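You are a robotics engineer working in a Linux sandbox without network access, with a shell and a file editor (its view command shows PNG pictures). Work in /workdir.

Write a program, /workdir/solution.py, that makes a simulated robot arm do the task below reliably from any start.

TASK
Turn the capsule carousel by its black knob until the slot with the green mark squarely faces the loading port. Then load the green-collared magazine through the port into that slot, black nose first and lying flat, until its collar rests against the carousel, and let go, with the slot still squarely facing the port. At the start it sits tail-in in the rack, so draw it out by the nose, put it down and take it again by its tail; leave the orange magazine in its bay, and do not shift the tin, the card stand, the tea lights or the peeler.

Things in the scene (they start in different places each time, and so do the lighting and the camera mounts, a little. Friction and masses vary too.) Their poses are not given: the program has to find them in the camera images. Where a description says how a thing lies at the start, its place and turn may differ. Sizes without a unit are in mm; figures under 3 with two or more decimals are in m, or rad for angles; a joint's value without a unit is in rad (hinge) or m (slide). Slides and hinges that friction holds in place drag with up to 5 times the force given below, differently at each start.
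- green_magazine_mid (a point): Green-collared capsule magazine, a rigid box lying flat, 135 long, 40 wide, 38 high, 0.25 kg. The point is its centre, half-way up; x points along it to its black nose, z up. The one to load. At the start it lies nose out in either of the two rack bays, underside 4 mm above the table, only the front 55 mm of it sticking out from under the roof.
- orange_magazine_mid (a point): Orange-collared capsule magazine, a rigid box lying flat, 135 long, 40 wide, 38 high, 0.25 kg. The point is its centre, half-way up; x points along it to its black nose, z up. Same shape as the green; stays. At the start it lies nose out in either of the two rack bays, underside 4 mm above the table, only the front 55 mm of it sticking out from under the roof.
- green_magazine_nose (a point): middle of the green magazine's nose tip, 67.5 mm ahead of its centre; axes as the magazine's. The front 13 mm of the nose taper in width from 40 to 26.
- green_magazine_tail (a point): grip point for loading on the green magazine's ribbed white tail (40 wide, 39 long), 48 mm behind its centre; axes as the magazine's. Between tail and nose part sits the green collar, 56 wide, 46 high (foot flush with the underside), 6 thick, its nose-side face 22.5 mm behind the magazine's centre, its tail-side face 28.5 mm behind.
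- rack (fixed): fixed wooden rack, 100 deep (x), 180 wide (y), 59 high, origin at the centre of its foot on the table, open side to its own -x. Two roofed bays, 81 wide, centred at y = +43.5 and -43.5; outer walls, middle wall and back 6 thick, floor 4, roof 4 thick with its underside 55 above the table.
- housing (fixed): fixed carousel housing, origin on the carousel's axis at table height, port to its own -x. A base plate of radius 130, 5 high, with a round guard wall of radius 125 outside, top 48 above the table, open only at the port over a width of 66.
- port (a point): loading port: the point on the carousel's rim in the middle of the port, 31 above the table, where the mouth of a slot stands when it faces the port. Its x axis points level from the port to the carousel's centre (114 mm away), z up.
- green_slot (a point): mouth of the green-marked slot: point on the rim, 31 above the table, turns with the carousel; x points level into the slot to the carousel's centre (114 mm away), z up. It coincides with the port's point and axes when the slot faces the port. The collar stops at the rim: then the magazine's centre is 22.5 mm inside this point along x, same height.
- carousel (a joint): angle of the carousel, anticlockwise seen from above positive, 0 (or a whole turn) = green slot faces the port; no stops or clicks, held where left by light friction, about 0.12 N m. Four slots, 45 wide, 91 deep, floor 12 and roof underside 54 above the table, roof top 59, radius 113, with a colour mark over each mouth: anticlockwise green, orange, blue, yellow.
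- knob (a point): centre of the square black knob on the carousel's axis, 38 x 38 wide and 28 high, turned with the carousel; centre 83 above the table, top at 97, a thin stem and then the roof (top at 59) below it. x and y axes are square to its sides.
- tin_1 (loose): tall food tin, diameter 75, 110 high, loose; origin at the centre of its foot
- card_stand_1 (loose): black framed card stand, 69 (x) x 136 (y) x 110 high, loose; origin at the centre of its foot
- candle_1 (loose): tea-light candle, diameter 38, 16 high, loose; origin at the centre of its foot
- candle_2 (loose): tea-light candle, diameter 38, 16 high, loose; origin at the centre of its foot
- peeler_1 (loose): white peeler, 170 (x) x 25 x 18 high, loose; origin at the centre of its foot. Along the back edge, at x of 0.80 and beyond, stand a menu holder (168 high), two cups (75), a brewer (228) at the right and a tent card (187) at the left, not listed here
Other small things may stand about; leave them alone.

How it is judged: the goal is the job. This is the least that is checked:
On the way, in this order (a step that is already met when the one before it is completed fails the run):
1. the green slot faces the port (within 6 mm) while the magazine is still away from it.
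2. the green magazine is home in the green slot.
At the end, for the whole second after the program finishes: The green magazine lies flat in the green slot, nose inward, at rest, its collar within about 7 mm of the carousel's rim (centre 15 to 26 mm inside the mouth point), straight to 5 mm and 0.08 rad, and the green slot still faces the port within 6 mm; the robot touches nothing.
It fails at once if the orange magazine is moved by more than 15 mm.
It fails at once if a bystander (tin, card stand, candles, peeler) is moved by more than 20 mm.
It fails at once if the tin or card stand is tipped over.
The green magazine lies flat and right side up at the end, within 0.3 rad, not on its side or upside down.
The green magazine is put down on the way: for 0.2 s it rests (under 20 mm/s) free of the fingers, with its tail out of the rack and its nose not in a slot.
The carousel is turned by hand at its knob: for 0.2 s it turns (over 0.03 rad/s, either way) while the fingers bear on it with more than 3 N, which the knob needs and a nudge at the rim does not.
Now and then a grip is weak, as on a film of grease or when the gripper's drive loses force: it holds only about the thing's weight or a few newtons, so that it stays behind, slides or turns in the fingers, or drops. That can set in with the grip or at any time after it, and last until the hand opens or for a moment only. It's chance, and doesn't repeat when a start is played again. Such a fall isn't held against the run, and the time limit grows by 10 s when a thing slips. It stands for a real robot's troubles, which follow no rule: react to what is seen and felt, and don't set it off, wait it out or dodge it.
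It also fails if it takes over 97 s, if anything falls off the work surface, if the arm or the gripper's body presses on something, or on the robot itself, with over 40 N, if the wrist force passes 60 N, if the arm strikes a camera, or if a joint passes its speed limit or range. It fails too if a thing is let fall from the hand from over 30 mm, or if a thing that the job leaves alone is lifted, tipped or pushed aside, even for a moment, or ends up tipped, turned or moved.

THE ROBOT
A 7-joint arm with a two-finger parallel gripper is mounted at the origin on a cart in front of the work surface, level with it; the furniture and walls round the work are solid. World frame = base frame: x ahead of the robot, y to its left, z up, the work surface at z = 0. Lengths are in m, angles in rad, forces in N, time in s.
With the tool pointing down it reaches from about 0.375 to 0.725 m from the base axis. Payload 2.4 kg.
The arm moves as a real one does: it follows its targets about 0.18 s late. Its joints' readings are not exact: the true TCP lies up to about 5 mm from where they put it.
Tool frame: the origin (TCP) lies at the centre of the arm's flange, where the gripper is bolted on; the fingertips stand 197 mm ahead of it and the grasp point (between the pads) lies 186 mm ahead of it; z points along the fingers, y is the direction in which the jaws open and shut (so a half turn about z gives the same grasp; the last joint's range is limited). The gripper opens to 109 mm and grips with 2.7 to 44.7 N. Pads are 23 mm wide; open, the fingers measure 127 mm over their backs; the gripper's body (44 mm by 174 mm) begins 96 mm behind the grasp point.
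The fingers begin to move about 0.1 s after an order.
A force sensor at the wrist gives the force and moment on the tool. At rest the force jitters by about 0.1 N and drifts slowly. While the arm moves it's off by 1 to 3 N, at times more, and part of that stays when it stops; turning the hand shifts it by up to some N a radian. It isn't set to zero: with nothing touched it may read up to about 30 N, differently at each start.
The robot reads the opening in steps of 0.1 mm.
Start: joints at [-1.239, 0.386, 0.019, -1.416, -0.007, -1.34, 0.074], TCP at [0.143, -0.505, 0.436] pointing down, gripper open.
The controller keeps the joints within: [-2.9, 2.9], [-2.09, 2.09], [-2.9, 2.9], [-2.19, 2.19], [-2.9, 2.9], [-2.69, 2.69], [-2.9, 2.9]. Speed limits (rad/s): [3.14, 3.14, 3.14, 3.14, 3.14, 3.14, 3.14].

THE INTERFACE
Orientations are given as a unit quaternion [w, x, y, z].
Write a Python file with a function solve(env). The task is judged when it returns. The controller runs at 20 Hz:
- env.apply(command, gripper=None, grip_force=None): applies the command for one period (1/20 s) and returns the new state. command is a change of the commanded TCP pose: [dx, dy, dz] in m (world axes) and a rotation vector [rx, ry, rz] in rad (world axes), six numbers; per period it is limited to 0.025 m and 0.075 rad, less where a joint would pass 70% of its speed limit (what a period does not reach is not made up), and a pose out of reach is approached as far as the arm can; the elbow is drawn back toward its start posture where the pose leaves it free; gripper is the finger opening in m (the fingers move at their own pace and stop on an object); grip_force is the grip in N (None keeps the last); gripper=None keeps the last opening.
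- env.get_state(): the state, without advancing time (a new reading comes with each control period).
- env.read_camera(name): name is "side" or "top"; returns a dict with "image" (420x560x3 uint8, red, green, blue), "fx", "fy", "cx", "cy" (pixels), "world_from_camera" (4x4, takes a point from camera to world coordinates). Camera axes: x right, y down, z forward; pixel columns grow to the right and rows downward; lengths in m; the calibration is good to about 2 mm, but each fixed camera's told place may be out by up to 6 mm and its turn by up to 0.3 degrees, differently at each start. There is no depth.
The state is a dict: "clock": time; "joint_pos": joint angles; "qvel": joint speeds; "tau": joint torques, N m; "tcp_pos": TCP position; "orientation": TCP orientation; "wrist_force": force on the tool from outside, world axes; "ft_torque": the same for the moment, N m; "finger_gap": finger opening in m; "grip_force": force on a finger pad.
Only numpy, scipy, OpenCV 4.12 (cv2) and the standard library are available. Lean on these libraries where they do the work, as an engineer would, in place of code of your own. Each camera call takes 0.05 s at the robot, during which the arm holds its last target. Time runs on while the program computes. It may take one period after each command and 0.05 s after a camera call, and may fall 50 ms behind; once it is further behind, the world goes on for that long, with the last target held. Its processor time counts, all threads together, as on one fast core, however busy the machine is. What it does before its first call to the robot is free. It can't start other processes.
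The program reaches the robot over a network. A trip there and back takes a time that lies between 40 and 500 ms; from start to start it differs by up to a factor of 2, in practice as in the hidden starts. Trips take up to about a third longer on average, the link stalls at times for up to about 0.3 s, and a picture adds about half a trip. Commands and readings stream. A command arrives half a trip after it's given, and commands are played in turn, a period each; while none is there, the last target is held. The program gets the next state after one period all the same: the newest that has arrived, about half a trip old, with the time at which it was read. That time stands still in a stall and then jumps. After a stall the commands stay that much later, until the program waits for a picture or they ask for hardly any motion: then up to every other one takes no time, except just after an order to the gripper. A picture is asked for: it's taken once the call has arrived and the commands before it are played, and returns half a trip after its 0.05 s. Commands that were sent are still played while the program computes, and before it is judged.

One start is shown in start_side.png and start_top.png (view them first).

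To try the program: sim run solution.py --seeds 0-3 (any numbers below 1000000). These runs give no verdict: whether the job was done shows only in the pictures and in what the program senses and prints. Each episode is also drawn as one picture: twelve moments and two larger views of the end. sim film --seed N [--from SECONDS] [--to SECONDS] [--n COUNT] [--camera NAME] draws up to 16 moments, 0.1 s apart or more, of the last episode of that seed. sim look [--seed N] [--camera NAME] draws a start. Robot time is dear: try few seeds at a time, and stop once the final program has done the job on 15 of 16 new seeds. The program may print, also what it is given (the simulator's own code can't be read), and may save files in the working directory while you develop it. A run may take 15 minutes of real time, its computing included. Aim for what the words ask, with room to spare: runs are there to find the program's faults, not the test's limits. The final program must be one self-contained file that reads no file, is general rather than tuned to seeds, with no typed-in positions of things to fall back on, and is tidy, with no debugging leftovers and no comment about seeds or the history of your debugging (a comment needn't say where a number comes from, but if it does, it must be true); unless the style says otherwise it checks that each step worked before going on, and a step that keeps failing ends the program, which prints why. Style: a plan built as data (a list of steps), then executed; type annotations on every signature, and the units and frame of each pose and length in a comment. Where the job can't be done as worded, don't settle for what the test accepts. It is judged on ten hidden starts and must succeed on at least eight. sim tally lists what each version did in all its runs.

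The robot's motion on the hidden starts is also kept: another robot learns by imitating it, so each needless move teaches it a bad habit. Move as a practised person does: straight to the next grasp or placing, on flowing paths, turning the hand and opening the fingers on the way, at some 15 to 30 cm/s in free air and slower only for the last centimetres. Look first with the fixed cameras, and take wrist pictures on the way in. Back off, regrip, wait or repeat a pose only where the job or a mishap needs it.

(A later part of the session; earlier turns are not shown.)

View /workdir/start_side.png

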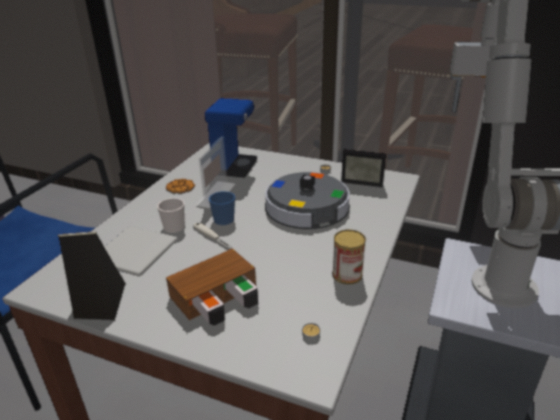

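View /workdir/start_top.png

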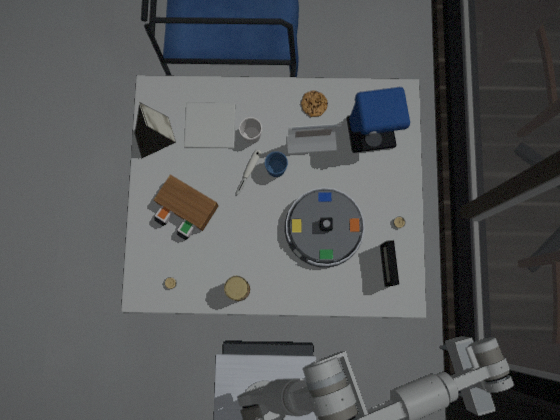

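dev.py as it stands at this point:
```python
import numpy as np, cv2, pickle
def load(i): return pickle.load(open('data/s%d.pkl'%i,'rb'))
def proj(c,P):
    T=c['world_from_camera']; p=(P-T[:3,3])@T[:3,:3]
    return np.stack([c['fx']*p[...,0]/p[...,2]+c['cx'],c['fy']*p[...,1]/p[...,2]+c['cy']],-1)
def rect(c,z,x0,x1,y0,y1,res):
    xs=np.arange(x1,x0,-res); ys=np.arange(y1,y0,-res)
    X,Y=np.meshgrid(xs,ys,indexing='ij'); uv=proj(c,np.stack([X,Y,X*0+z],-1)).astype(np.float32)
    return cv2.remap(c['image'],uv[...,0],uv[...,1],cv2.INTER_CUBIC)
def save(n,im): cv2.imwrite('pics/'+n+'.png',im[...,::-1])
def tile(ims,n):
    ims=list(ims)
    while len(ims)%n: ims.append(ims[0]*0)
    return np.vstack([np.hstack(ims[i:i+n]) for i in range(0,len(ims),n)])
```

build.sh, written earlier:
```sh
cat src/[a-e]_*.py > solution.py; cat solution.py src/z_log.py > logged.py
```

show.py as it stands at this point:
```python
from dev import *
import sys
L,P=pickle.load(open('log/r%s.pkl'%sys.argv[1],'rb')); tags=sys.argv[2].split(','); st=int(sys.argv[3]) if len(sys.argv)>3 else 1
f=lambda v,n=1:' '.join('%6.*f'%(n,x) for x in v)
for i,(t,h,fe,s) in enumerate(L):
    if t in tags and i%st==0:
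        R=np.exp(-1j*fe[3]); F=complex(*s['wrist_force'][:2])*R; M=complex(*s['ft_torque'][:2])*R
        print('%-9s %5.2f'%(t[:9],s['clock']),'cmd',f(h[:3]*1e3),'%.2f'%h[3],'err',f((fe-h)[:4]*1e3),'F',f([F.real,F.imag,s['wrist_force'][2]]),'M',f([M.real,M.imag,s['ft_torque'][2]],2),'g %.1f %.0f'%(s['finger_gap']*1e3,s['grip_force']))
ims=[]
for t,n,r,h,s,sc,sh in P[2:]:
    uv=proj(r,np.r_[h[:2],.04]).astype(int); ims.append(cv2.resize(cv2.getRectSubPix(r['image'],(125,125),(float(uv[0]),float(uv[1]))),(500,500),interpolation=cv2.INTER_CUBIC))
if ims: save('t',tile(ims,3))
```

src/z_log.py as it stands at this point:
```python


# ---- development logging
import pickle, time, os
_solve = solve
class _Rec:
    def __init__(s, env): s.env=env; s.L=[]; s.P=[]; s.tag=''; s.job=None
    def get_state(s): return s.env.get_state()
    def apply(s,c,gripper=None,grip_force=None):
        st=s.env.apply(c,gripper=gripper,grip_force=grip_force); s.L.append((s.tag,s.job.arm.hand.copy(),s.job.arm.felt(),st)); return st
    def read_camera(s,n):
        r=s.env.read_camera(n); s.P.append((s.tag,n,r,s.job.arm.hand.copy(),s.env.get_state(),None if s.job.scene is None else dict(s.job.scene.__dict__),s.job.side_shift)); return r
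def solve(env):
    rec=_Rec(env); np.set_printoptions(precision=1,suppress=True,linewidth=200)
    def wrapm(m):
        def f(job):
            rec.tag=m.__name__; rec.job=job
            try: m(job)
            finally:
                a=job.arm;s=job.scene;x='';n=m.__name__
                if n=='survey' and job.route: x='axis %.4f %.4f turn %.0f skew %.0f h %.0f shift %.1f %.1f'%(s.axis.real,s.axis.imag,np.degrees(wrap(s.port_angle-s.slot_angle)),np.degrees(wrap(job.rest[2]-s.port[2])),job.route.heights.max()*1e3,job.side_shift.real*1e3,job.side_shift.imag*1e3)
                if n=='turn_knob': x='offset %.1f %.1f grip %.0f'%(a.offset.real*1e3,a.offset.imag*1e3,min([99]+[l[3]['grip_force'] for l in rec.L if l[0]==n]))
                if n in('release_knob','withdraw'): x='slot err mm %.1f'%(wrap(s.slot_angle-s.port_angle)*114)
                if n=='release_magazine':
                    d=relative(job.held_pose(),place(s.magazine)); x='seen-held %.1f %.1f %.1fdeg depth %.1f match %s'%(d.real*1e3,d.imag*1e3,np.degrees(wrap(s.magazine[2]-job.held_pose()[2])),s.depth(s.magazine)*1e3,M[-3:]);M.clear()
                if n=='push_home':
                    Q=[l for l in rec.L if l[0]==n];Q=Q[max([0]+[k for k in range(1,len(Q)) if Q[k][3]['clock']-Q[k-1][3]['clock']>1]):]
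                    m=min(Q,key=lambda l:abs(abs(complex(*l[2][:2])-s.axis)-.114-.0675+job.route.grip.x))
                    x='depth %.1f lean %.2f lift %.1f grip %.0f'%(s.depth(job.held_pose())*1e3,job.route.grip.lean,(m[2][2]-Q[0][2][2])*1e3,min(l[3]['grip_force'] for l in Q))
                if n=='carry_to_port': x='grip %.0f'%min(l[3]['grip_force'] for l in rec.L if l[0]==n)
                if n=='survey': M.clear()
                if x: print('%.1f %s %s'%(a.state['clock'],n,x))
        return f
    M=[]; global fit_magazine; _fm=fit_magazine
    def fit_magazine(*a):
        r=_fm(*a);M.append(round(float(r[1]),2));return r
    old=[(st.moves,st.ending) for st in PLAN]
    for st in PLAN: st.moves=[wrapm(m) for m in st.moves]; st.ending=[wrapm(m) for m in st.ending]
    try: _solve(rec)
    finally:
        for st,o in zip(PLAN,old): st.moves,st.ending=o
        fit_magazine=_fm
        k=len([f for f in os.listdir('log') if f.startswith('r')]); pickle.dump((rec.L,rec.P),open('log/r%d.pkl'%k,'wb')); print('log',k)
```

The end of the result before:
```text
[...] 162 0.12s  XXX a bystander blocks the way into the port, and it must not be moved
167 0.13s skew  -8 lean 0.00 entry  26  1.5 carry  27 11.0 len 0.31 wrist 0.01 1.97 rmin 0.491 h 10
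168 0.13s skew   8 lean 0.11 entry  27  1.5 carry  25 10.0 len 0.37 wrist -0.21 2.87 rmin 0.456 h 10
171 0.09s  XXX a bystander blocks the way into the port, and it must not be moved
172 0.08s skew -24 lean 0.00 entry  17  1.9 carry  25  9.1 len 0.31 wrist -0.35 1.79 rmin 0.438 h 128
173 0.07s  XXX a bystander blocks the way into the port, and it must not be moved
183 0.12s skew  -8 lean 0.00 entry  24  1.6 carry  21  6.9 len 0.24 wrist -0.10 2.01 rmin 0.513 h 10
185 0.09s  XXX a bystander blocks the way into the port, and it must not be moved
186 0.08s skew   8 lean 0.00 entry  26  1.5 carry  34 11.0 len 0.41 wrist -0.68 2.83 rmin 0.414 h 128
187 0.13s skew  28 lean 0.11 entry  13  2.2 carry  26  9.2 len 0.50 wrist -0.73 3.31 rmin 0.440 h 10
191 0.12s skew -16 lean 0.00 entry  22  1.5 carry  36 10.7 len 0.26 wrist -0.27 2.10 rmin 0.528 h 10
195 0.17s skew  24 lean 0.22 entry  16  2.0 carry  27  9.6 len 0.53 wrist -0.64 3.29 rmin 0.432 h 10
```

```bash
cd /workdir; sh build.sh; sim run logged.py --seeds 0-2
```

```text
seed 0: stopped at 0.00 s: the program stopped with an error, or used up its computing time (0.0 s)
  peaks (forces smoothed over 0.04 s; joint_speed as a share of its limit): {'wrist_N': 0.0, 'joint_speed': 0.0}
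  printed:
    Traceback (most recent call last):
      File "/workdir/logged.py", line 1259, in solve
        try: _solve(rec)
             ~~~~~~^^^^^
      File "/workdir/logged.py", line 1212, in solve
        move(job)
        ~~~~^^^^^
      File "/workdir/logged.py", line 1237, in f
        rec.tag=m.__name__; rec.job=job
                ^
    UnboundLocalError: cannot access local variable 'm' where it is not associated with a value
    log 1
seed 1: stopped at 0.00 s: the program stopped with an error, or used up its computing time (0.0 s)
  peaks (forces smoothed over 0.04 s; joint_speed as a share of its limit): {'wrist_N': 0.0, 'joint_speed': 0.0}
  printed:
    Traceback (most recent call last):
      File "/workdir/logged.py", line 1259, in solve
        try: _solve(rec)
             ~~~~~~^^^^^
      File "/workdir/logged.py", line 1212, in solve
        move(job)
        ~~~~^^^^^
      File "/workdir/logged.py", line 1237, in f
        rec.tag=m.__name__; rec.job=job
                ^
    UnboundLocalError: cannot access local variable 'm' where it is not associated with a value
    log 2
seed 2: stopped at 0.00 s: the program stopped with an error, or used up its computing time (0.0 s)
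  peaks (forces smoothed over 0.04 s; joint_speed as a share of its limit): {'wrist_N': 0.0, 'joint_speed': 0.0}
  printed:
    Traceback (most recent call last):
      File "/workdir/logged.py", line 1259, in solve
        try: _solve(rec)
             ~~~~~~^^^^^
      File "/workdir/logged.py", line 1212, in solve
        move(job)
        ~~~~^^^^^
      File "/workdir/logged.py", line 1237, in f
        rec.tag=m.__name__; rec.job=job
                ^
    UnboundLocalError: cannot access local variable 'm' where it is not associated with a value
    log 3
3 run
```

```bash
cd /workdir; sed -i 's/m=min(Q,/mm=min(Q,/; s/(m\[2\]\[2\]/(mm[2][2]/' src/z_log.py; sh build.sh; sim run logged.py --seeds 0-2
```

```text
seed 0: ran (22.3 s, 0.32 s of it while the program computed)
  peaks (forces smoothed over 0.04 s; joint_speed as a share of its limit): {'wrist_N': 14.03, 'joint_speed': 0.39}
  printed:
    0.3 survey axis 0.6586 -0.1790 turn 100 skew 0 h 10 shift 11.4 -18.7
    6.6 turn_knob offset -4.1 1.3 grip 44
    7.0 release_knob slot err mm 0.5
    13.7 carry_to_port grip 44
    14.1 release_magazine seen-held 7.8 -3.6 1.4deg depth -24.2 match [0.96]
    19.4 push_home depth 96.8 lean 0.00 lift 14.9 grip 44
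    19.8 release_magazine seen-held -5.5 -0.6 -1.1deg depth 91.3 match [1.0]
    21.0 withdraw slot err mm 0.9
    Done: the green magazine is home and its slot faces the port.
    log 6
seed 1: stopped at 19.65 s: the force at the wrist passed 60 N (19.65 s, 0.33 s of it while the program computed)
  peaks (forces smoothed over 0.04 s; joint_speed as a share of its limit): {'wrist_N': 60.18, 'joint_speed': 0.48}
  printed:
    0.3 survey axis 0.6457 -0.1151 turn -128 skew 0 h 128 shift -3.2 11.3
    7.3 turn_knob offset 3.6 -8.4 grip 44
    7.7 release_knob slot err mm 1.1
    19.6 carry_to_port grip 20
    log 5
seed 2: ran (1.92 s, 0.23 s of it while the program computed)
  peaks (forces smoothed over 0.04 s; joint_speed as a share of its limit): {'wrist_N': 0.01, 'joint_speed': 0.0}
  printed:
    Stopped: a bystander blocks the way into the port, and it must not be moved.
    log 4
seed 0 drawn, picture: /workdir/pics/film_25_0.png
seed 1 drawn, picture: /workdir/pics/film_25_1.png
3 run
```

```bash
cd /workdir; python3 show.py 5 take_nose,carry_to_port | tail -n +75; sim film --seed 1 --from 13 --to 19.6 --n 12
```

```text
take_nose 11.46 cmd  414.3  378.2   61.8 0.33 err    1.1   -0.1   56.1   -7.1 F    2.1   -3.4   -5.1 M   0.02   0.07  -0.04 g 68.0 0
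take_nose 11.51 cmd  414.3  378.2   54.5 0.33 err    0.6    0.6   53.3   -2.6 F    1.9   -4.0   -6.0 M   0.02   0.08  -0.04 g 68.0 0
take_nose 11.56 cmd  414.3  378.2   48.6 0.33 err    0.5    0.9   48.7   -0.1 F    1.4   -3.4   -5.0 M   0.01   0.08  -0.04 g 68.0 0
take_nose 11.61 cmd  414.3  378.2   43.7 0.33 err    0.6    0.7   43.3    0.9 F    0.9   -2.8   -5.6 M   0.01   0.08  -0.04 g 68.0 0
take_nose 11.66 cmd  414.3  378.2   39.4 0.33 err    0.8    0.2   37.9    1.0 F    1.1   -3.8   -5.4 M   0.01   0.06  -0.05 g 68.0 0
take_nose 11.71 cmd  414.3  378.2   35.6 0.33 err    1.1   -0.6   33.2    0.4 F    1.4   -3.8   -5.6 M   0.02   0.08  -0.04 g 68.0 0
take_nose 11.76 cmd  414.3  378.2   32.6 0.33 err    1.1   -1.4   28.7   -0.4 F    2.1   -3.8   -5.1 M  -0.00   0.09  -0.04 g 68.0 0
take_nose 11.81 cmd  414.3  378.2   30.8 0.33 err    1.1   -2.0   24.0   -1.0 F    1.9   -3.0   -5.2 M   0.02   0.07  -0.04 g 68.0 0
take_nose 11.86 cmd  414.3  378.2   30.1 0.33 err    1.5   -2.1   19.1   -1.2 F    1.4   -3.0   -4.6 M  -0.00   0.08  -0.05 g 68.0 0
take_nose 11.91 cmd  414.3  378.2   30.0 0.33 err    1.6   -2.2   14.3   -1.3 F    1.6   -2.5   -4.6 M   0.04   0.09  -0.04 g 68.0 0
take_nose 11.96 cmd  414.3  378.2   30.0 0.33 err    1.3   -1.9   10.2   -1.5 F    2.3   -3.6   -4.8 M   0.00   0.07  -0.04 g 68.0 0
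take_nose 12.01 cmd  414.3  378.2   30.0 0.33 err    1.0   -1.8    7.1   -1.5 F    2.3   -4.3   -5.3 M  -0.01   0.07  -0.05 g 68.0 0
take_nose 12.06 cmd  414.3  378.2   30.0 0.33 err    0.5   -1.3    4.9   -0.5 F    2.1   -3.3   -5.0 M  -0.01   0.07  -0.03 g 67.8 0
take_nose 12.11 cmd  414.3  378.2   30.0 0.33 err   -0.3   -0.3    3.5    1.2 F    2.0   -3.3   -5.5 M  -0.00   0.07  -0.04 g 64.0 0
take_nose 12.16 cmd  414.3  378.2   30.0 0.33 err   -0.8    0.7    2.6    3.1 F    2.2   -3.1   -5.1 M   0.01   0.07  -0.05 g 57.9 0
take_nose 12.21 cmd  414.3  378.2   30.0 0.33 err   -1.4    1.2    2.0    4.3 F    1.9   -2.9   -4.7 M   0.00   0.08  -0.04 g 50.9 0
take_nose 12.26 cmd  414.3  378.2   30.0 0.33 err   -2.2    1.5    1.6    5.5 F    1.9   -2.4   -4.4 M  -0.05   0.05  -0.04 g 43.8 0
take_nose 12.31 cmd  414.3  378.2   30.0 0.33 err   -3.0    1.2    1.2    5.6 F    1.3   -2.6   -2.8 M   0.08   0.18  -0.05 g 40.1 43
take_nose 12.36 cmd  414.3  378.2   30.0 0.33 err   -3.2    0.5    1.1    3.7 F    1.1   -2.5   -2.8 M   0.08   0.21  -0.02 g 40.1 43
carry_to_ 12.41 cmd  414.3  378.2   30.0 0.33 err   -3.0    0.4    1.1    5.8 F    0.8   -2.7   -2.9 M   0.09   0.19  -0.03 g 40.1 43
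carry_to_ 12.46 cmd  414.3  378.2   30.0 0.33 err   -2.6    0.3    1.1    6.0 F    1.0   -2.6   -3.1 M   0.09   0.18  -0.03 g 40.1 43
carry_to_ 12.51 cmd  414.0  378.4   30.1 0.33 err   -2.0   -0.1    1.0    9.5 F    1.1   -2.5   -3.0 M   0.09   0.17  -0.03 g 40.1 43
carry_to_ 12.56 cmd  413.5  378.9   30.3 0.32 err   -1.1   -0.7    0.8   18.7 F    1.5   -2.7   -3.4 M   0.09   0.18  -0.03 g 40.1 43
carry_to_ 12.61 cmd  412.6  379.6   30.9 0.30 err    0.1   -1.6    0.2   34.3 F    1.5   -2.4   -3.6 M   0.09   0.16  -0.01 g 40.1 43
carry_to_ 12.66 cmd  411.3  380.7   31.8 0.28 err    1.6   -2.8   -0.7   55.8 F    1.7   -3.4   -3.6 M   0.01   0.07   0.02 g 39.9 26
carry_to_ 12.71 cmd  409.7  382.2   32.3 0.25 err    3.7   -4.5   -1.3   83.4 F    1.8   -3.3   -5.5 M   0.05   0.08   0.03 g 39.9 21
carry_to_ 12.76 cmd  407.7  383.9   32.5 0.21 err    6.2   -6.1   -1.4  112.4 F    1.4   -3.0   -5.9 M   0.04   0.09  -0.02 g 39.9 20
carry_to_ 12.81 cmd  405.3  386.0   32.5 0.17 err    8.7   -8.1   -1.3  139.9 F    2.3   -3.3   -6.6 M   0.01   0.04  -0.02 g 39.9 20
carry_to_ 12.86 cmd  402.8  388.2   32.5 0.12 err   11.2  -10.4   -0.8  163.6 F    2.4   -3.9   -6.7 M  -0.04   0.04  -0.02 g 39.9 20
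carry_to_ 12.91 cmd  400.2  390.3   32.5 0.08 err   12.9  -12.1   -0.2  182.0 F    3.4   -3.6   -6.5 M   0.04   0.02  -0.03 g 39.9 20
carry_to_ 12.96 cmd  397.6  392.5   32.5 0.04 err   13.6  -12.3    0.1  194.6 F    3.3   -3.2   -5.7 M   0.02   0.04  -0.03 g 39.9 20
carry_to_ 13.01 cmd  395.1  394.5   32.5 0.00 err   14.1  -12.5    0.4  200.8 F    2.5   -4.8   -5.7 M   0.01   0.03  -0.04 g 39.9 20
carry_to_ 13.06 cmd  392.6  396.6   32.5 -0.03 err   14.3  -12.7    0.5  201.3 F    2.8   -3.5   -6.6 M   0.01   0.04  -0.03 g 39.9 20
carry_to_ 13.11 cmd  390.2  398.5   32.5 -0.07 err   14.2  -12.7    0.6  198.5 F    3.3   -2.9   -6.0 M   0.01   0.03  -0.04 g 39.9 20
carry_to_ 13.16 cmd  388.0  400.4   32.5 -0.10 err   13.9  -12.5    0.6  193.7 F    2.9   -3.7   -6.2 M   0.02   0.04  -0.04 g 39.9 20
carry_to_ 13.21 cmd  385.9  402.2   32.5 -0.14 err   13.5  -12.2    0.6  187.9 F    4.2   -3.9   -5.5 M   0.01   0.03  -0.03 g 39.9 20
carry_to_ 13.26 cmd  383.9  404.0   32.5 -0.17 err   13.0  -11.9    0.6  182.4 F    4.7   -3.4   -7.0 M   0.02   0.03  -0.04 g 39.8 44
carry_to_ 13.31 cmd  382.0  405.7   32.5 -0.20 err   12.5  -11.6    0.7  177.6 F    5.0   -3.5   -6.7 M   0.00   0.03  -0.03 g 39.8 44
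carry_to_ 13.36 cmd  380.2  407.5   32.5 -0.23 err   11.8  -11.3    0.7  173.2 F    4.7   -4.2   -6.5 M   0.01   0.03  -0.04 g 39.8 44
carry_to_ 13.41 cmd  378.5  409.2   32.5 -0.26 err   11.2  -11.0    0.7  170.0 F    4.5   -4.9   -7.1 M   0.00   0.02  -0.04 g 39.8 44
carry_to_ 13.46 cmd  376.8  410.9   32.5 -0.29 err   10.6  -10.7    0.7  168.4 F    4.9   -5.0   -6.3 M   0.00   0.02  -0.03 g 39.8 44
carry_to_ 13.51 cmd  375.2  412.5   32.5 -0.33 err   10.0  -10.3    0.7  167.1 F    4.8   -4.4   -6.3 M  -0.00   0.02  -0.03 g 39.8 44
carry_to_ 13.56 cmd  373.6  414.0   32.5 -0.36 err    9.4   -9.7    0.7  165.6 F    5.2   -4.8   -5.9 M   0.01   0.02  -0.03 g 39.8 44
carry_to_ 13.61 cmd  372.1  415.4   32.5 -0.39 err    9.0   -9.2    0.7  164.9 F    5.8   -5.0   -6.7 M   0.01   0.02  -0.03 g 39.8 44
carry_to_ 13.66 cmd  370.4  416.8   32.5 -0.42 err    8.8   -8.6    0.7  164.6 F    6.4   -4.3   -6.3 M   0.00   0.02  -0.02 g 39.8 44
carry_to_ 13.71 cmd  368.7  418.2   32.5 -0.45 err    8.7   -8.1    0.7  163.4 F    5.6   -4.5   -6.9 M   0.02   0.01  -0.02 g 39.8 44
carry_to_ 13.76 cmd  366.6  419.6   32.5 -0.48 err    8.9   -7.7    0.7  162.5 F    6.5   -4.3   -6.1 M   0.01   0.01  -0.02 g 39.8 44
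carry_to_ 13.81 cmd  364.0  421.2   32.5 -0.51 err    9.8   -7.6    0.7  161.6 F    7.1   -4.8   -6.7 M   0.02  -0.00  -0.01 g 39.8 44
carry_to_ 13.86 cmd  360.7  423.2   32.5 -0.53 err   11.4   -8.1    0.8  157.6 F    6.7   -4.0   -7.3 M   0.02  -0.01  -0.02 g 39.8 44
carry_to_ 13.91 cmd  356.2  426.0   32.5 -0.55 err   14.1   -9.5    0.8  144.8 F    7.1   -4.4   -6.5 M   0.02  -0.02  -0.01 g 39.8 44
carry_to_ 13.96 cmd  351.0  429.5   32.5 -0.55 err   17.6  -11.7    0.8  117.1 F    6.3   -3.6   -5.9 M   0.03  -0.03  -0.01 g 39.8 44
carry_to_ 14.01 cmd  346.2  432.9   32.5 -0.54 err   20.5  -13.9    0.8   76.5 F    7.7   -4.8   -6.6 M  -0.01   0.00  -0.02 g 39.8 44
carry_to_ 14.06 cmd  342.9  435.5   32.6 -0.53 err   21.7  -15.4    0.7   32.8 F    9.3   -4.8   -7.6 M  -0.04  -0.08  -0.03 g 39.8 44
carry_to_ 14.11 cmd  340.9  437.2   33.3 -0.52 err   21.6  -15.6    0.3   -2.9 F    8.0   -4.4   -6.9 M   0.01   0.11  -0.04 g 39.8 44
carry_to_ 14.16 cmd  340.0  437.9   35.4 -0.51 err   18.1  -13.7   -1.7  -23.6 F    7.7   -3.7   -5.6 M  -0.03  -0.01  -0.03 g 39.8 44
carry_to_ 14.21 cmd  339.8  438.0   39.4 -0.51 err   13.6  -10.6   -6.0  -27.5 F    7.6   -4.4   -4.7 M  -0.00  -0.12  -0.04 g 39.8 44
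carry_to_ 14.26 cmd  339.8  438.0   45.1 -0.51 err    9.5   -7.2  -12.0  -23.8 F    7.6   -5.1   -4.9 M  -0.01  -0.16  -0.05 g 39.8 44
carry_to_ 14.31 cmd  339.8  438.0   52.3 -0.51 err    5.5   -4.0  -19.2  -15.6 F    6.5   -4.0   -8.2 M   0.02   0.27  -0.03 g 39.8 44
carry_to_ 14.36 cmd  339.8  438.0   61.0 -0.51 err    2.4   -1.5  -27.0   -9.5 F    6.4   -3.9   -7.8 M   0.04   0.19  -0.04 g 39.8 44
carry_to_ 14.41 cmd  339.8  438.0   71.0 -0.51 err    0.5   -1.2  -34.8   -2.1 F    6.5   -3.7   -8.3 M   0.01   0.18  -0.02 g 39.8 44
carry_to_ 14.46 cmd  339.8  438.0   81.8 -0.51 err   -1.2   -2.3  -42.0   -2.2 F    5.9   -4.4   -9.1 M  -0.14   0.20  -0.04 g 39.8 44
carry_to_ 14.51 cmd  339.8  438.0   92.8 -0.51 err   -2.4   -3.5  -47.6   -3.2 F    6.7   -3.2  -13.7 M  -0.04   0.56  -0.03 g 39.8 44
carry_to_ 14.56 cmd  339.8  438.0  103.8 -0.51 err   -2.5   -3.2  -51.9   -3.8 F    6.4   -3.6  -13.4 M  -0.10   0.61  -0.04 g 39.8 44
carry_to_ 14.61 cmd  339.8  437.9  114.3 -0.51 err   -2.5   -3.5  -54.6   -4.2 F    7.2   -4.3  -12.5 M  -0.23   0.64  -0.11 g 39.8 44
carry_to_ 14.66 cmd  339.8  437.5  123.7 -0.51 err   -2.4   -3.5  -55.0   -9.9 F    7.8   -5.1  -12.3 M  -0.35   0.65  -0.16 g 39.8 44
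carry_to_ 14.71 cmd  339.9  436.1  131.5 -0.50 err   -2.3   -2.6  -53.1  -20.0 F    6.9   -4.8   -7.9 M  -0.15   0.14  -0.04 g 39.8 44
carry_to_ 14.76 cmd  340.0  433.6  137.7 -0.48 err   -2.1    0.3  -48.7  -30.7 F    7.5   -3.2   -7.3 M   0.00   0.15  -0.04 g 39.8 44
carry_to_ 14.81 cmd  340.2  430.2  142.8 -0.46 err   -1.2    5.8  -42.5  -46.0 F    7.3   -3.3   -7.5 M   0.13   0.12   0.02 g 39.8 44
carry_to_ 14.86 cmd  340.4  425.7  146.8 -0.44 err   -1.2   11.7  -36.3  -65.2 F    6.9   -4.1   -5.7 M   0.00   0.13  -0.03 g 39.8 44
carry_to_ 14.91 cmd  340.8  420.1  150.0 -0.40 err   -2.6   17.1  -30.4  -94.8 F    6.9   -4.0   -6.4 M   0.04   0.17  -0.04 g 39.8 44
carry_to_ 14.96 cmd  341.2  413.6  152.2 -0.37 err   -3.4   22.3  -24.9 -122.9 F    6.8   -4.8   -7.5 M   0.02   0.15  -0.03 g 39.8 44
carry_to_ 15.01 cmd  341.7  406.7  153.4 -0.33 err   -3.5   26.4  -19.4 -147.1 F    7.0   -4.8   -6.9 M   0.01   0.17  -0.04 g 39.8 44
carry_to_ 15.06 cmd  342.3  399.7  153.9 -0.29 err   -3.8   30.0  -14.0 -168.6 F    6.4   -3.2   -6.5 M   0.01   0.16  -0.04 g 39.8 44
carry_to_ 15.11 cmd  342.9  392.7  154.0 -0.25 err   -3.8   33.1   -8.9 -184.1 F    6.5   -4.8   -6.9 M   0.01   0.15  -0.04 g 39.8 44
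carry_to_ 15.16 cmd  343.6  385.7  154.0 -0.21 err   -3.4   35.7   -5.2 -195.1 F    6.1   -4.0   -7.1 M   0.01   0.16  -0.03 g 39.8 44
carry_to_ 15.21 cmd  344.3  378.7  154.0 -0.17 err   -3.4   37.1   -2.5 -198.2 F    5.6   -4.8   -8.3 M   0.01   0.15  -0.04 g 39.8 44
carry_to_ 15.26 cmd  345.1  371.7  154.0 -0.13 err   -3.9   37.3   -0.8 -203.0 F    5.4   -3.3   -7.8 M   0.01   0.13  -0.04 g 39.8 44
carry_to_ 15.31 cmd  345.9  364.7  154.0 -0.09 err   -4.6   37.1    0.3 -206.9 F    4.7   -4.2   -8.7 M  -0.05   0.18  -0.05 g 39.8 44
carry_to_ 15.36 cmd  346.8  357.7  154.0 -0.05 err   -5.3   36.7    0.9 -210.2 F    6.1   -4.6   -7.5 M   0.01   0.14  -0.05 g 39.8 44
carry_to_ 15.41 cmd  347.8  350.7  154.0 -0.00 err   -5.4   36.9    1.3 -209.0 F    5.8   -4.0   -6.8 M   0.00   0.15  -0.04 g 39.8 44
carry_to_ 15.46 cmd  348.8  343.7  154.0 0.04 err   -5.6   37.0    1.6 -207.2 F    4.3   -4.2   -7.5 M  -0.01   0.16  -0.04 g 39.8 44
carry_to_ 15.51 cmd  349.9  336.7  154.0 0.08 err   -5.9   37.0    1.7 -209.1 F    4.8   -3.1   -7.4 M  -0.00   0.16  -0.06 g 39.8 44
carry_to_ 15.56 cmd  351.0  329.7  154.0 0.12 err   -6.2   37.0    1.8 -210.6 F    4.2   -4.3   -7.3 M  -0.01   0.16  -0.04 g 39.8 44
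carry_to_ 15.61 cmd  352.2  322.7  154.0 0.16 err   -6.5   37.0    1.8 -211.6 F    3.7   -4.1   -8.2 M   0.00   0.16  -0.04 g 39.8 44
carry_to_ 15.66 cmd  353.5  315.7  154.0 0.20 err   -6.8   36.9    1.9 -211.6 F    3.1   -3.0   -8.0 M  -0.01   0.16  -0.04 g 39.8 44
carry_to_ 15.71 cmd  354.8  308.8  154.0 0.24 err   -7.0   36.9    1.9 -211.0 F    2.7   -3.8   -8.3 M  -0.00   0.16  -0.05 g 39.8 44
carry_to_ 15.76 cmd  356.1  301.8  154.0 0.28 err   -7.3   36.9    1.9 -210.3 F    3.4   -2.7   -8.9 M   0.00   0.16  -0.04 g 39.8 44
carry_to_ 15.81 cmd  357.5  294.9  154.0 0.32 err   -7.6   36.8    1.9 -209.4 F    3.5   -3.3   -8.6 M  -0.00   0.17  -0.05 g 39.8 44
carry_to_ 15.86 cmd  359.0  288.0  154.0 0.36 err   -7.9   36.8    1.9 -208.4 F    2.0   -3.6   -7.6 M  -0.00   0.16  -0.05 g 39.8 44
carry_to_ 15.91 cmd  360.5  281.1  154.0 0.40 err   -8.2   36.7    2.0 -207.5 F    2.7   -3.4   -7.9 M  -0.00   0.16  -0.04 g 39.8 44
carry_to_ 15.96 cmd  362.1  274.2  154.0 0.44 err   -8.4   36.6    2.0 -208.2 F    2.2   -3.6   -6.8 M  -0.00   0.17  -0.04 g 39.8 44
carry_to_ 16.01 cmd  363.8  267.3  154.0 0.48 err   -8.7   36.6    2.0 -208.5 F    2.2   -4.3   -7.4 M   0.00   0.16  -0.04 g 39.8 44
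carry_to_ 16.06 cmd  365.5  260.5  154.0 0.52 err   -9.0   36.5    2.0 -208.3 F    1.1   -4.2   -8.9 M   0.00   0.17  -0.04 g 39.8 44
carry_to_ 16.11 cmd  367.2  253.6  154.0 0.56 err   -9.3   36.4    2.0 -208.0 F    0.1   -3.5   -8.4 M   0.00   0.17  -0.05 g 39.8 44
carry_to_ 16.16 cmd  369.0  246.8  154.0 0.60 err   -9.5   36.3    2.0 -208.4 F    1.5   -1.4   -7.2 M   0.00   0.17  -0.03 g 39.8 44
carry_to_ 16.21 cmd  370.8  240.1  154.0 0.64 err   -9.8   36.2    2.0 -208.4 F    0.7   -1.9   -8.1 M   0.01   0.17  -0.04 g 39.8 44
carry_to_ 16.26 cmd  372.7  233.3  154.0 0.68 err  -10.1   36.1    2.0 -208.7 F    1.6   -1.9   -7.5 M   0.02   0.18  -0.03 g 39.8 44
carry_to_ 16.31 cmd  374.7  226.6  154.0 0.72 err  -10.3   36.0    2.0 -208.8 F    1.8   -1.4   -7.5 M   0.01   0.18  -0.03 g 39.8 44
carry_to_ 16.36 cmd  376.6  219.9  154.0 0.76 err  -10.6   35.8    2.0 -209.1 F    0.5   -1.4   -7.6 M   0.01   0.17  -0.03 g 39.8 44
carry_to_ 16.41 cmd  378.7  213.2  154.0 0.80 err  -10.8   35.7    2.0 -209.3 F    0.8   -1.9   -8.0 M   0.00   0.18  -0.03 g 39.8 44
carry_to_ 16.46 cmd  380.8  206.6  154.0 0.84 err  -11.1   35.6    2.0 -209.6 F    0.4   -1.3   -8.2 M   0.01   0.18  -0.03 g 39.8 44
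carry_to_ 16.51 cmd  382.9  200.0  154.0 0.88 err  -11.3   35.4    2.0 -209.9 F   -1.1   -1.3   -8.4 M   0.01   0.18  -0.02 g 39.8 44
carry_to_ 16.56 cmd  385.0  193.4  154.0 0.92 err  -11.5   35.3    2.0 -210.2 F   -0.2   -1.2   -8.9 M   0.01   0.18  -0.02 g 39.8 44
carry_to_ 16.61 cmd  387.2  186.9  154.0 0.96 err  -11.7   35.1    2.1 -210.5 F   -0.1   -1.6   -8.0 M   0.01   0.18  -0.01 g 39.8 44
carry_to_ 16.66 cmd  389.5  180.4  154.0 1.00 err  -11.9   34.9    2.1 -210.9 F   -1.0   -0.8   -7.5 M   0.02   0.17  -0.01 g 39.8 44
carry_to_ 16.71 cmd  391.8  174.0  154.0 1.04 err  -12.1   34.7    2.1 -211.2 F   -0.4   -0.3   -7.9 M   0.02   0.17  -0.02 g 39.8 44
carry_to_ 16.76 cmd  394.1  167.6  154.0 1.08 err  -12.3   34.5    2.1 -211.6 F   -0.4    0.1   -7.2 M   0.01   0.19  -0.00 g 39.8 44
carry_to_ 16.81 cmd  396.4  161.2  154.0 1.13 err  -12.5   34.3    2.1 -212.0 F   -0.3    0.6   -7.8 M   0.03   0.18  -0.01 g 39.8 44
carry_to_ 16.86 cmd  398.8  154.8  154.0 1.17 err  -12.7   34.1    2.1 -212.4 F   -0.4   -0.3   -8.6 M   0.02   0.17   0.00 g 39.8 44
carry_to_ 16.91 cmd  401.2  148.6  154.0 1.21 err  -12.9   34.0    2.1 -212.9 F   -0.7   -0.3   -7.7 M   0.02   0.18   0.00 g 39.8 44
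carry_to_ 16.96 cmd  403.7  142.3  154.0 1.25 err  -13.1   33.8    2.1 -213.4 F   -0.7    0.1   -6.0 M   0.04   0.18   0.01 g 39.8 44
carry_to_ 17.01 cmd  406.1  136.1  154.0 1.29 err  -13.2   33.6    2.1 -214.0 F   -0.9    0.6   -7.2 M   0.03   0.18   0.02 g 39.8 44
carry_to_ 17.06 cmd  408.6  129.9  154.0 1.33 err  -13.4   33.4    2.1 -214.5 F   -1.3    1.7   -8.1 M   0.03   0.18   0.02 g 39.8 44
carry_to_ 17.11 cmd  411.1  123.8  154.0 1.38 err  -13.5   33.2    2.1 -215.2 F   -0.8    1.7   -7.6 M   0.03   0.17   0.02 g 39.8 44
carry_to_ 17.16 cmd  413.7  117.7  154.0 1.42 err  -13.8   33.0    2.1 -216.0 F    0.2    1.6   -7.5 M   0.02   0.17   0.03 g 39.8 44
carry_to_ 17.21 cmd  416.2  111.7  154.0 1.46 err  -14.1   32.7    2.1 -216.5 F   -0.4    2.7   -8.6 M   0.03   0.18   0.03 g 39.8 44
carry_to_ 17.26 cmd  418.8  105.7  154.0 1.50 err  -14.5   32.4    2.1 -217.0 F   -2.2    2.6   -8.5 M   0.02   0.18   0.03 g 39.8 44
carry_to_ 17.31 cmd  421.3   99.7  154.0 1.54 err  -15.1   31.9    2.1 -218.1 F   -1.3    2.1   -8.7 M   0.07   0.20   0.04 g 39.8 44
carry_to_ 17.36 cmd  423.9   93.8  154.0 1.59 err  -15.6   31.6    2.3 -218.0 F   -2.0    2.5   -8.9 M   0.03   0.18   0.04 g 39.8 44
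carry_to_ 17.41 cmd  426.5   88.0  154.0 1.63 err  -15.6   31.4    2.5 -219.4 F   -1.8    3.5   -8.1 M   0.04   0.18   0.05 g 39.8 44
carry_to_ 17.46 cmd  429.1   82.2  154.0 1.67 err  -15.7   31.2    2.6 -220.3 F   -1.1    3.0   -6.9 M   0.04   0.18   0.05 g 39.8 44
carry_to_ 17.51 cmd  431.7   76.4  154.0 1.71 err  -15.7   30.9    2.7 -220.3 F   -1.1    3.4   -8.4 M   0.05   0.18   0.05 g 39.8 44
carry_to_ 17.56 cmd  434.3   70.7  154.0 1.76 err  -15.8   30.7    2.7 -221.2 F   -0.1    3.8   -6.3 M   0.11  -0.11   0.06 g 39.8 44
carry_to_ 17.61 cmd  436.9   65.1  154.0 1.80 err  -15.8   30.6    2.7 -222.6 F    2.6    6.2   -2.3 M   0.33  -0.81   0.05 g 39.8 44
carry_to_ 17.66 cmd  439.5   59.4  154.0 1.84 err  -15.3   32.0    3.2 -227.6 F    2.1    4.3   -3.6 M   0.05  -0.66   0.03 g 39.8 44
carry_to_ 17.71 cmd  442.1   53.9  154.0 1.89 err  -13.7   32.7    3.6 -228.0 F    2.5    3.6   -4.0 M   0.13  -0.50   0.03 g 39.8 44
carry_to_ 17.76 cmd  444.6   48.3  154.0 1.93 err  -13.6   32.4    3.7 -228.8 F    1.5    5.1   -2.9 M   0.15  -0.52   0.03 g 39.8 44
carry_to_ 17.81 cmd  447.2   42.9  154.0 1.98 err  -14.0   31.9    3.7 -229.8 F    1.4    5.1   -3.5 M   0.13  -0.53   0.02 g 39.8 44
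carry_to_ 17.86 cmd  449.7   37.4  154.0 2.02 err  -14.3   31.6    3.7 -230.8 F    1.5    3.5   -2.4 M   0.10  -0.54   0.03 g 39.8 44
carry_to_ 17.91 cmd  452.2   32.0  154.0 2.06 err  -14.8   31.2    3.7 -231.6 F    2.1    5.4   -3.3 M   0.16  -0.57   0.04 g 39.8 44
carry_to_ 17.96 cmd  454.7   26.7  154.0 2.11 err  -15.0   30.9    3.7 -232.4 F    2.4    5.3   -3.5 M   0.11  -0.57   0.04 g 39.8 44
carry_to_ 18.01 cmd  457.2   21.4  154.0 2.15 err  -14.9   30.7    3.7 -233.3 F    2.4    6.1   -3.2 M   0.11  -0.57   0.04 g 39.8 44
carry_to_ 18.06 cmd  459.6   16.1  154.0 2.20 err  -14.7   30.5    3.7 -234.1 F    2.9    5.1   -2.7 M   0.09  -0.57   0.04 g 39.8 44
carry_to_ 18.11 cmd  462.0   10.9  154.0 2.24 err  -14.7   30.3    3.7 -235.0 F    2.5    5.2   -2.7 M   0.08  -0.58   0.04 g 39.8 44
carry_to_ 18.16 cmd  464.3    5.7  154.0 2.29 err  -14.5   30.1    3.7 -235.8 F    2.0    6.5   -1.5 M   0.13  -0.45   0.06 g 39.8 44
carry_to_ 18.21 cmd  466.6    0.6  154.0 2.33 err  -14.3   29.6    3.8 -235.7 F    3.7    5.6   -1.1 M  -0.04  -0.82   0.01 g 39.8 44
carry_to_ 18.26 cmd  468.9   -4.6  154.0 2.38 err  -14.0   29.8    4.0 -238.8 F    3.8    4.9   -0.5 M  -0.09  -0.84   0.01 g 39.8 44
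carry_to_ 18.31 cmd  471.1   -9.6  154.0 2.42 err  -13.7   30.2    4.0 -239.1 F    3.6    5.8   -1.8 M  -0.05  -0.70   0.03 g 39.8 44
carry_to_ 18.36 cmd  473.3  -14.7  154.0 2.47 err  -13.5   29.8    4.1 -239.2 F    3.3    6.6   -1.0 M  -0.06  -0.68   0.04 g 39.8 44
carry_to_ 18.41 cmd  475.4  -19.7  153.7 2.51 err  -13.3   29.3    4.4 -239.9 F    2.5    6.3   -1.2 M  -0.09  -0.70   0.02 g 39.8 44
carry_to_ 18.46 cmd  477.5  -24.6  152.7 2.56 err  -13.0   29.1    5.4 -240.2 F    4.0    7.0   -0.8 M  -0.11  -0.70   0.03 g 39.8 44
carry_to_ 18.51 cmd  479.3  -29.1  150.7 2.60 err  -12.6   28.6    7.4 -237.2 F    4.9    7.0   -0.3 M  -0.12  -0.73   0.03 g 39.8 44
carry_to_ 18.56 cmd  480.9  -33.0  147.6 2.63 err  -12.0   27.3   10.4 -228.0 F    4.8    7.5    1.1 M  -0.13  -0.83   0.02 g 39.8 44
carry_to_ 18.61 cmd  482.1  -36.1  143.6 2.66 err  -11.0   25.4   14.4 -212.3 F    5.7    6.0    2.7 M  -0.16  -0.97  -0.01 g 39.8 44
carry_to_ 18.66 cmd  483.0  -38.5  138.2 2.69 err   -9.7   23.1   19.4 -191.1 F    4.7    6.8    2.5 M  -0.22  -0.87  -0.01 g 39.8 44
carry_to_ 18.71 cmd  483.7  -40.3  131.2 2.70 err   -8.3   20.1   25.4 -164.8 F    4.1    7.7    2.8 M  -0.21  -0.84  -0.00 g 39.8 44
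carry_to_ 18.76 cmd  484.1  -41.2  122.3 2.71 err   -6.8   16.5   32.4 -134.7 F    5.1    6.5    3.3 M  -0.24  -0.78  -0.01 g 39.8 44
carry_to_ 18.81 cmd  484.2  -41.5  111.9 2.71 err   -5.2   12.8   39.9 -103.1 F    5.3    6.6    2.7 M  -0.24  -0.81  -0.02 g 39.8 44
carry_to_ 18.86 cmd  484.2  -41.5  100.9 2.71 err   -3.1    9.6   47.2  -74.5 F    4.7    6.0    3.7 M  -0.33  -0.57  -0.01 g 39.8 44
carry_to_ 18.91 cmd  484.2  -41.5   90.1 2.71 err   -0.8    6.8   53.1  -51.3 F    4.0    5.9   16.6 M  -0.28  -0.44   0.02 g 39.8 44
carry_to_ 18.96 cmd  484.2  -41.5   79.9 2.71 err    1.3    4.7   57.0  -32.2 F    6.3    7.0   20.3 M   0.23  -0.69   0.12 g 39.9 44
carry_to_ 19.01 cmd  484.2  -41.5   70.9 2.71 err    5.8    3.1   61.5  -16.8 F   -0.8    4.9   16.2 M  -0.36   0.73   0.17 g 39.8 44
carry_to_ 19.06 cmd  484.2  -41.5   63.3 2.71 err   11.4    0.8   61.2   -1.6 F   -2.2    4.7    9.7 M  -0.72   0.98   0.03 g 39.8 44
carry_to_ 19.11 cmd  484.2  -41.5   56.8 2.71 err   13.8    0.2   58.1   -4.8 F   -0.6    5.8  -14.2 M  -0.34   0.98   0.09 g 39.8 44
carry_to_ 19.16 cmd  484.2  -41.5   51.3 2.71 err    8.8    1.8   50.1   -4.0 F   10.0   12.3    1.3 M   0.62  -1.22   0.20 g 39.8 44
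carry_to_ 19.21 cmd  484.2  -41.5   46.5 2.71 err   -1.1    0.3   42.5    2.8 F    6.5    9.4    2.8 M   0.29  -0.92   0.02 g 39.8 44
carry_to_ 19.26 cmd  484.2  -41.5   42.3 2.71 err   -0.6   -1.5   38.1   -6.9 F    5.9    8.5    2.5 M   0.19  -0.98   0.03 g 39.8 44
carry_to_ 19.31 cmd  484.2  -41.5   38.7 2.71 err   -0.5   -2.0   34.0   -8.6 F    6.5    8.5    3.4 M   0.28  -1.01   0.06 g 39.8 44
carry_to_ 19.36 cmd  484.2  -41.5   35.5 2.71 err   -0.6   -2.0   30.4   -6.9 F    7.0    8.8    3.9 M   0.37  -1.02   0.08 g 39.8 44
carry_to_ 19.41 cmd  484.2  -41.5   32.8 2.71 err   -0.6   -1.2   27.2   -4.0 F    7.2    8.6    5.6 M   0.35  -1.08   0.12 g 39.8 44
carry_to_ 19.46 cmd  484.2  -41.5   30.5 2.71 err   -0.4   -0.0   24.4   -1.2 F    7.1    8.1    8.5 M   0.35  -1.19   0.04 g 39.8 44
carry_to_ 19.51 cmd  484.2  -41.5   28.5 2.71 err   -0.1    0.2   22.1   -2.2 F   10.5    6.0   39.6 M   0.81  -3.23  -0.10 g 39.8 54
carry_to_ 19.56 cmd  484.2  -41.5   27.0 2.71 err   -0.2    0.0   22.0   -4.7 F   13.0    4.8   43.8 M   0.69  -3.80  -0.24 g 39.8 55
picture: /workdir/pics/part_0_1.png
```

View /workdir/pics/part_0_1.png

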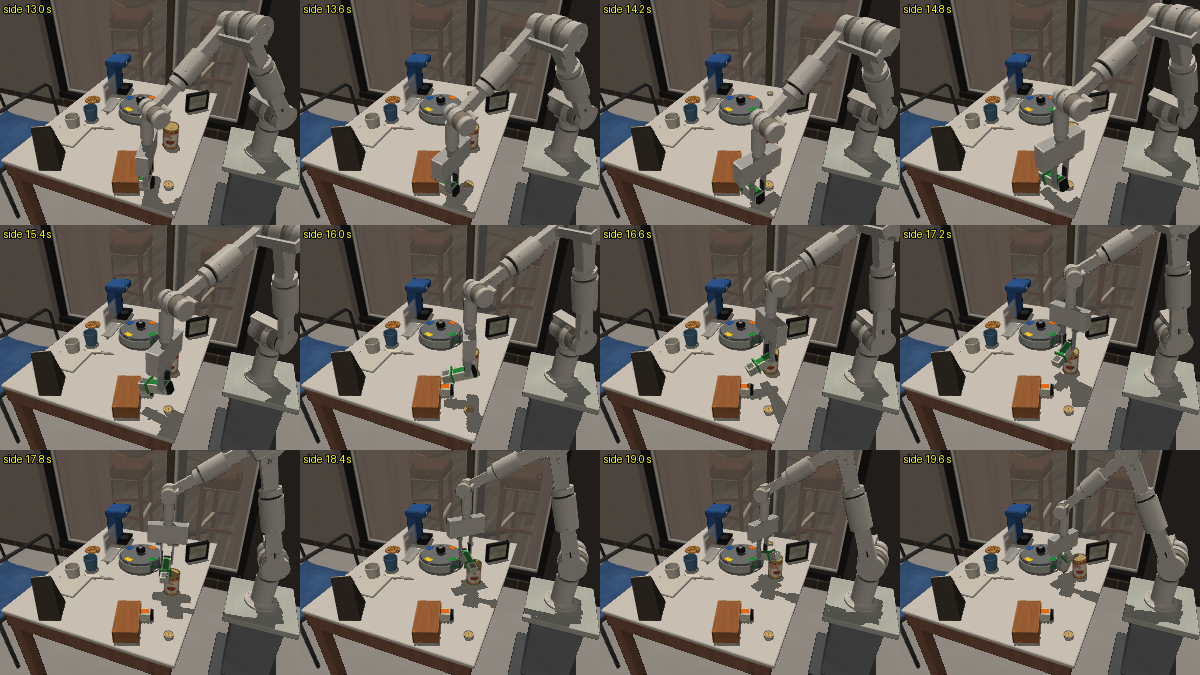

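```bash
cd /workdir; cat > ov.py <<'E'
import sys,pickle
from dev import save,tile
exec(open('solution.py').read())
ims=[]
class Env:
    def __init__(s,st): s.st=st
    def get_state(s): return s.st
for k in sys.argv[1:]:
  L,P=pickle.load(open('log/r%s.pkl'%k,'rb'))
  for t,n,r,h,st,sc,sh in P:
    if t!='release_magazine' or n!='side': continue
    j=Job(Env(st));j.arm.hand=h;j.scene=Scene(**sc);g=j.scene.magazine.copy();pic=Picture(r,sh)
    ok=j.see_magazine(pic,[g]);p=j.scene.magazine;d=relative(g,place(p));print(k,ok,'%.1f %.1f %.1f'%(d.real*1e3,d.imag*1e3,np.degrees(p[2]-g[2])),'depth %.1f'%(j.scene.depth(p)*1e3))
    c=pic.pixels(np.array([place(g)]),.03)[0].astype(int)-35;z=j.scene.floor(g)
    for src in (np.clip(pic.rgb*220,0,255).astype(np.uint8),np.dstack([(pic.tint(GREEN,.45)*255).astype(np.uint8)]*3)):
        im=cv2.resize(src[c[1]:c[1]+70,c[0]:c[0]+70],None,fx=7,fy=7,interpolation=cv2.INTER_CUBIC)
        for q,col in((g,(255,0,0)),):
          for s in (Solid(place(q,COLLAR_OUTLINE),z,z+.046),Solid(place(q,TAIL_OUTLINE),z,z+.038),Solid(place(q,rectangle(LABEL_BACK,LABEL_FRONT,LABEL_HALF_WIDTH)),z+.038,z+.038)):
            cv2.polylines(im,[((pic.silhouette(s)-c+.5)*7).astype(np.int32)],True,col,1)
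        for s in j.arm.solids(): cv2.polylines(im,[((pic.silhouette(s)-c+.5)*7).astype(np.int32)],True,(0,100,255),1)
        ims.append(im)
save('t',tile(ims[:16],4))
E
python3 ov.py 0 6
```

View /workdir/pics/t.png

```text
0 True -1.8 -3.2 1.3 depth -33.8
0 True 3.3 -2.8 0.1 depth 92.7
6 True 7.8 -3.6 1.4 depth -24.2
6 True -5.5 -0.6 -1.1 depth 91.3
```

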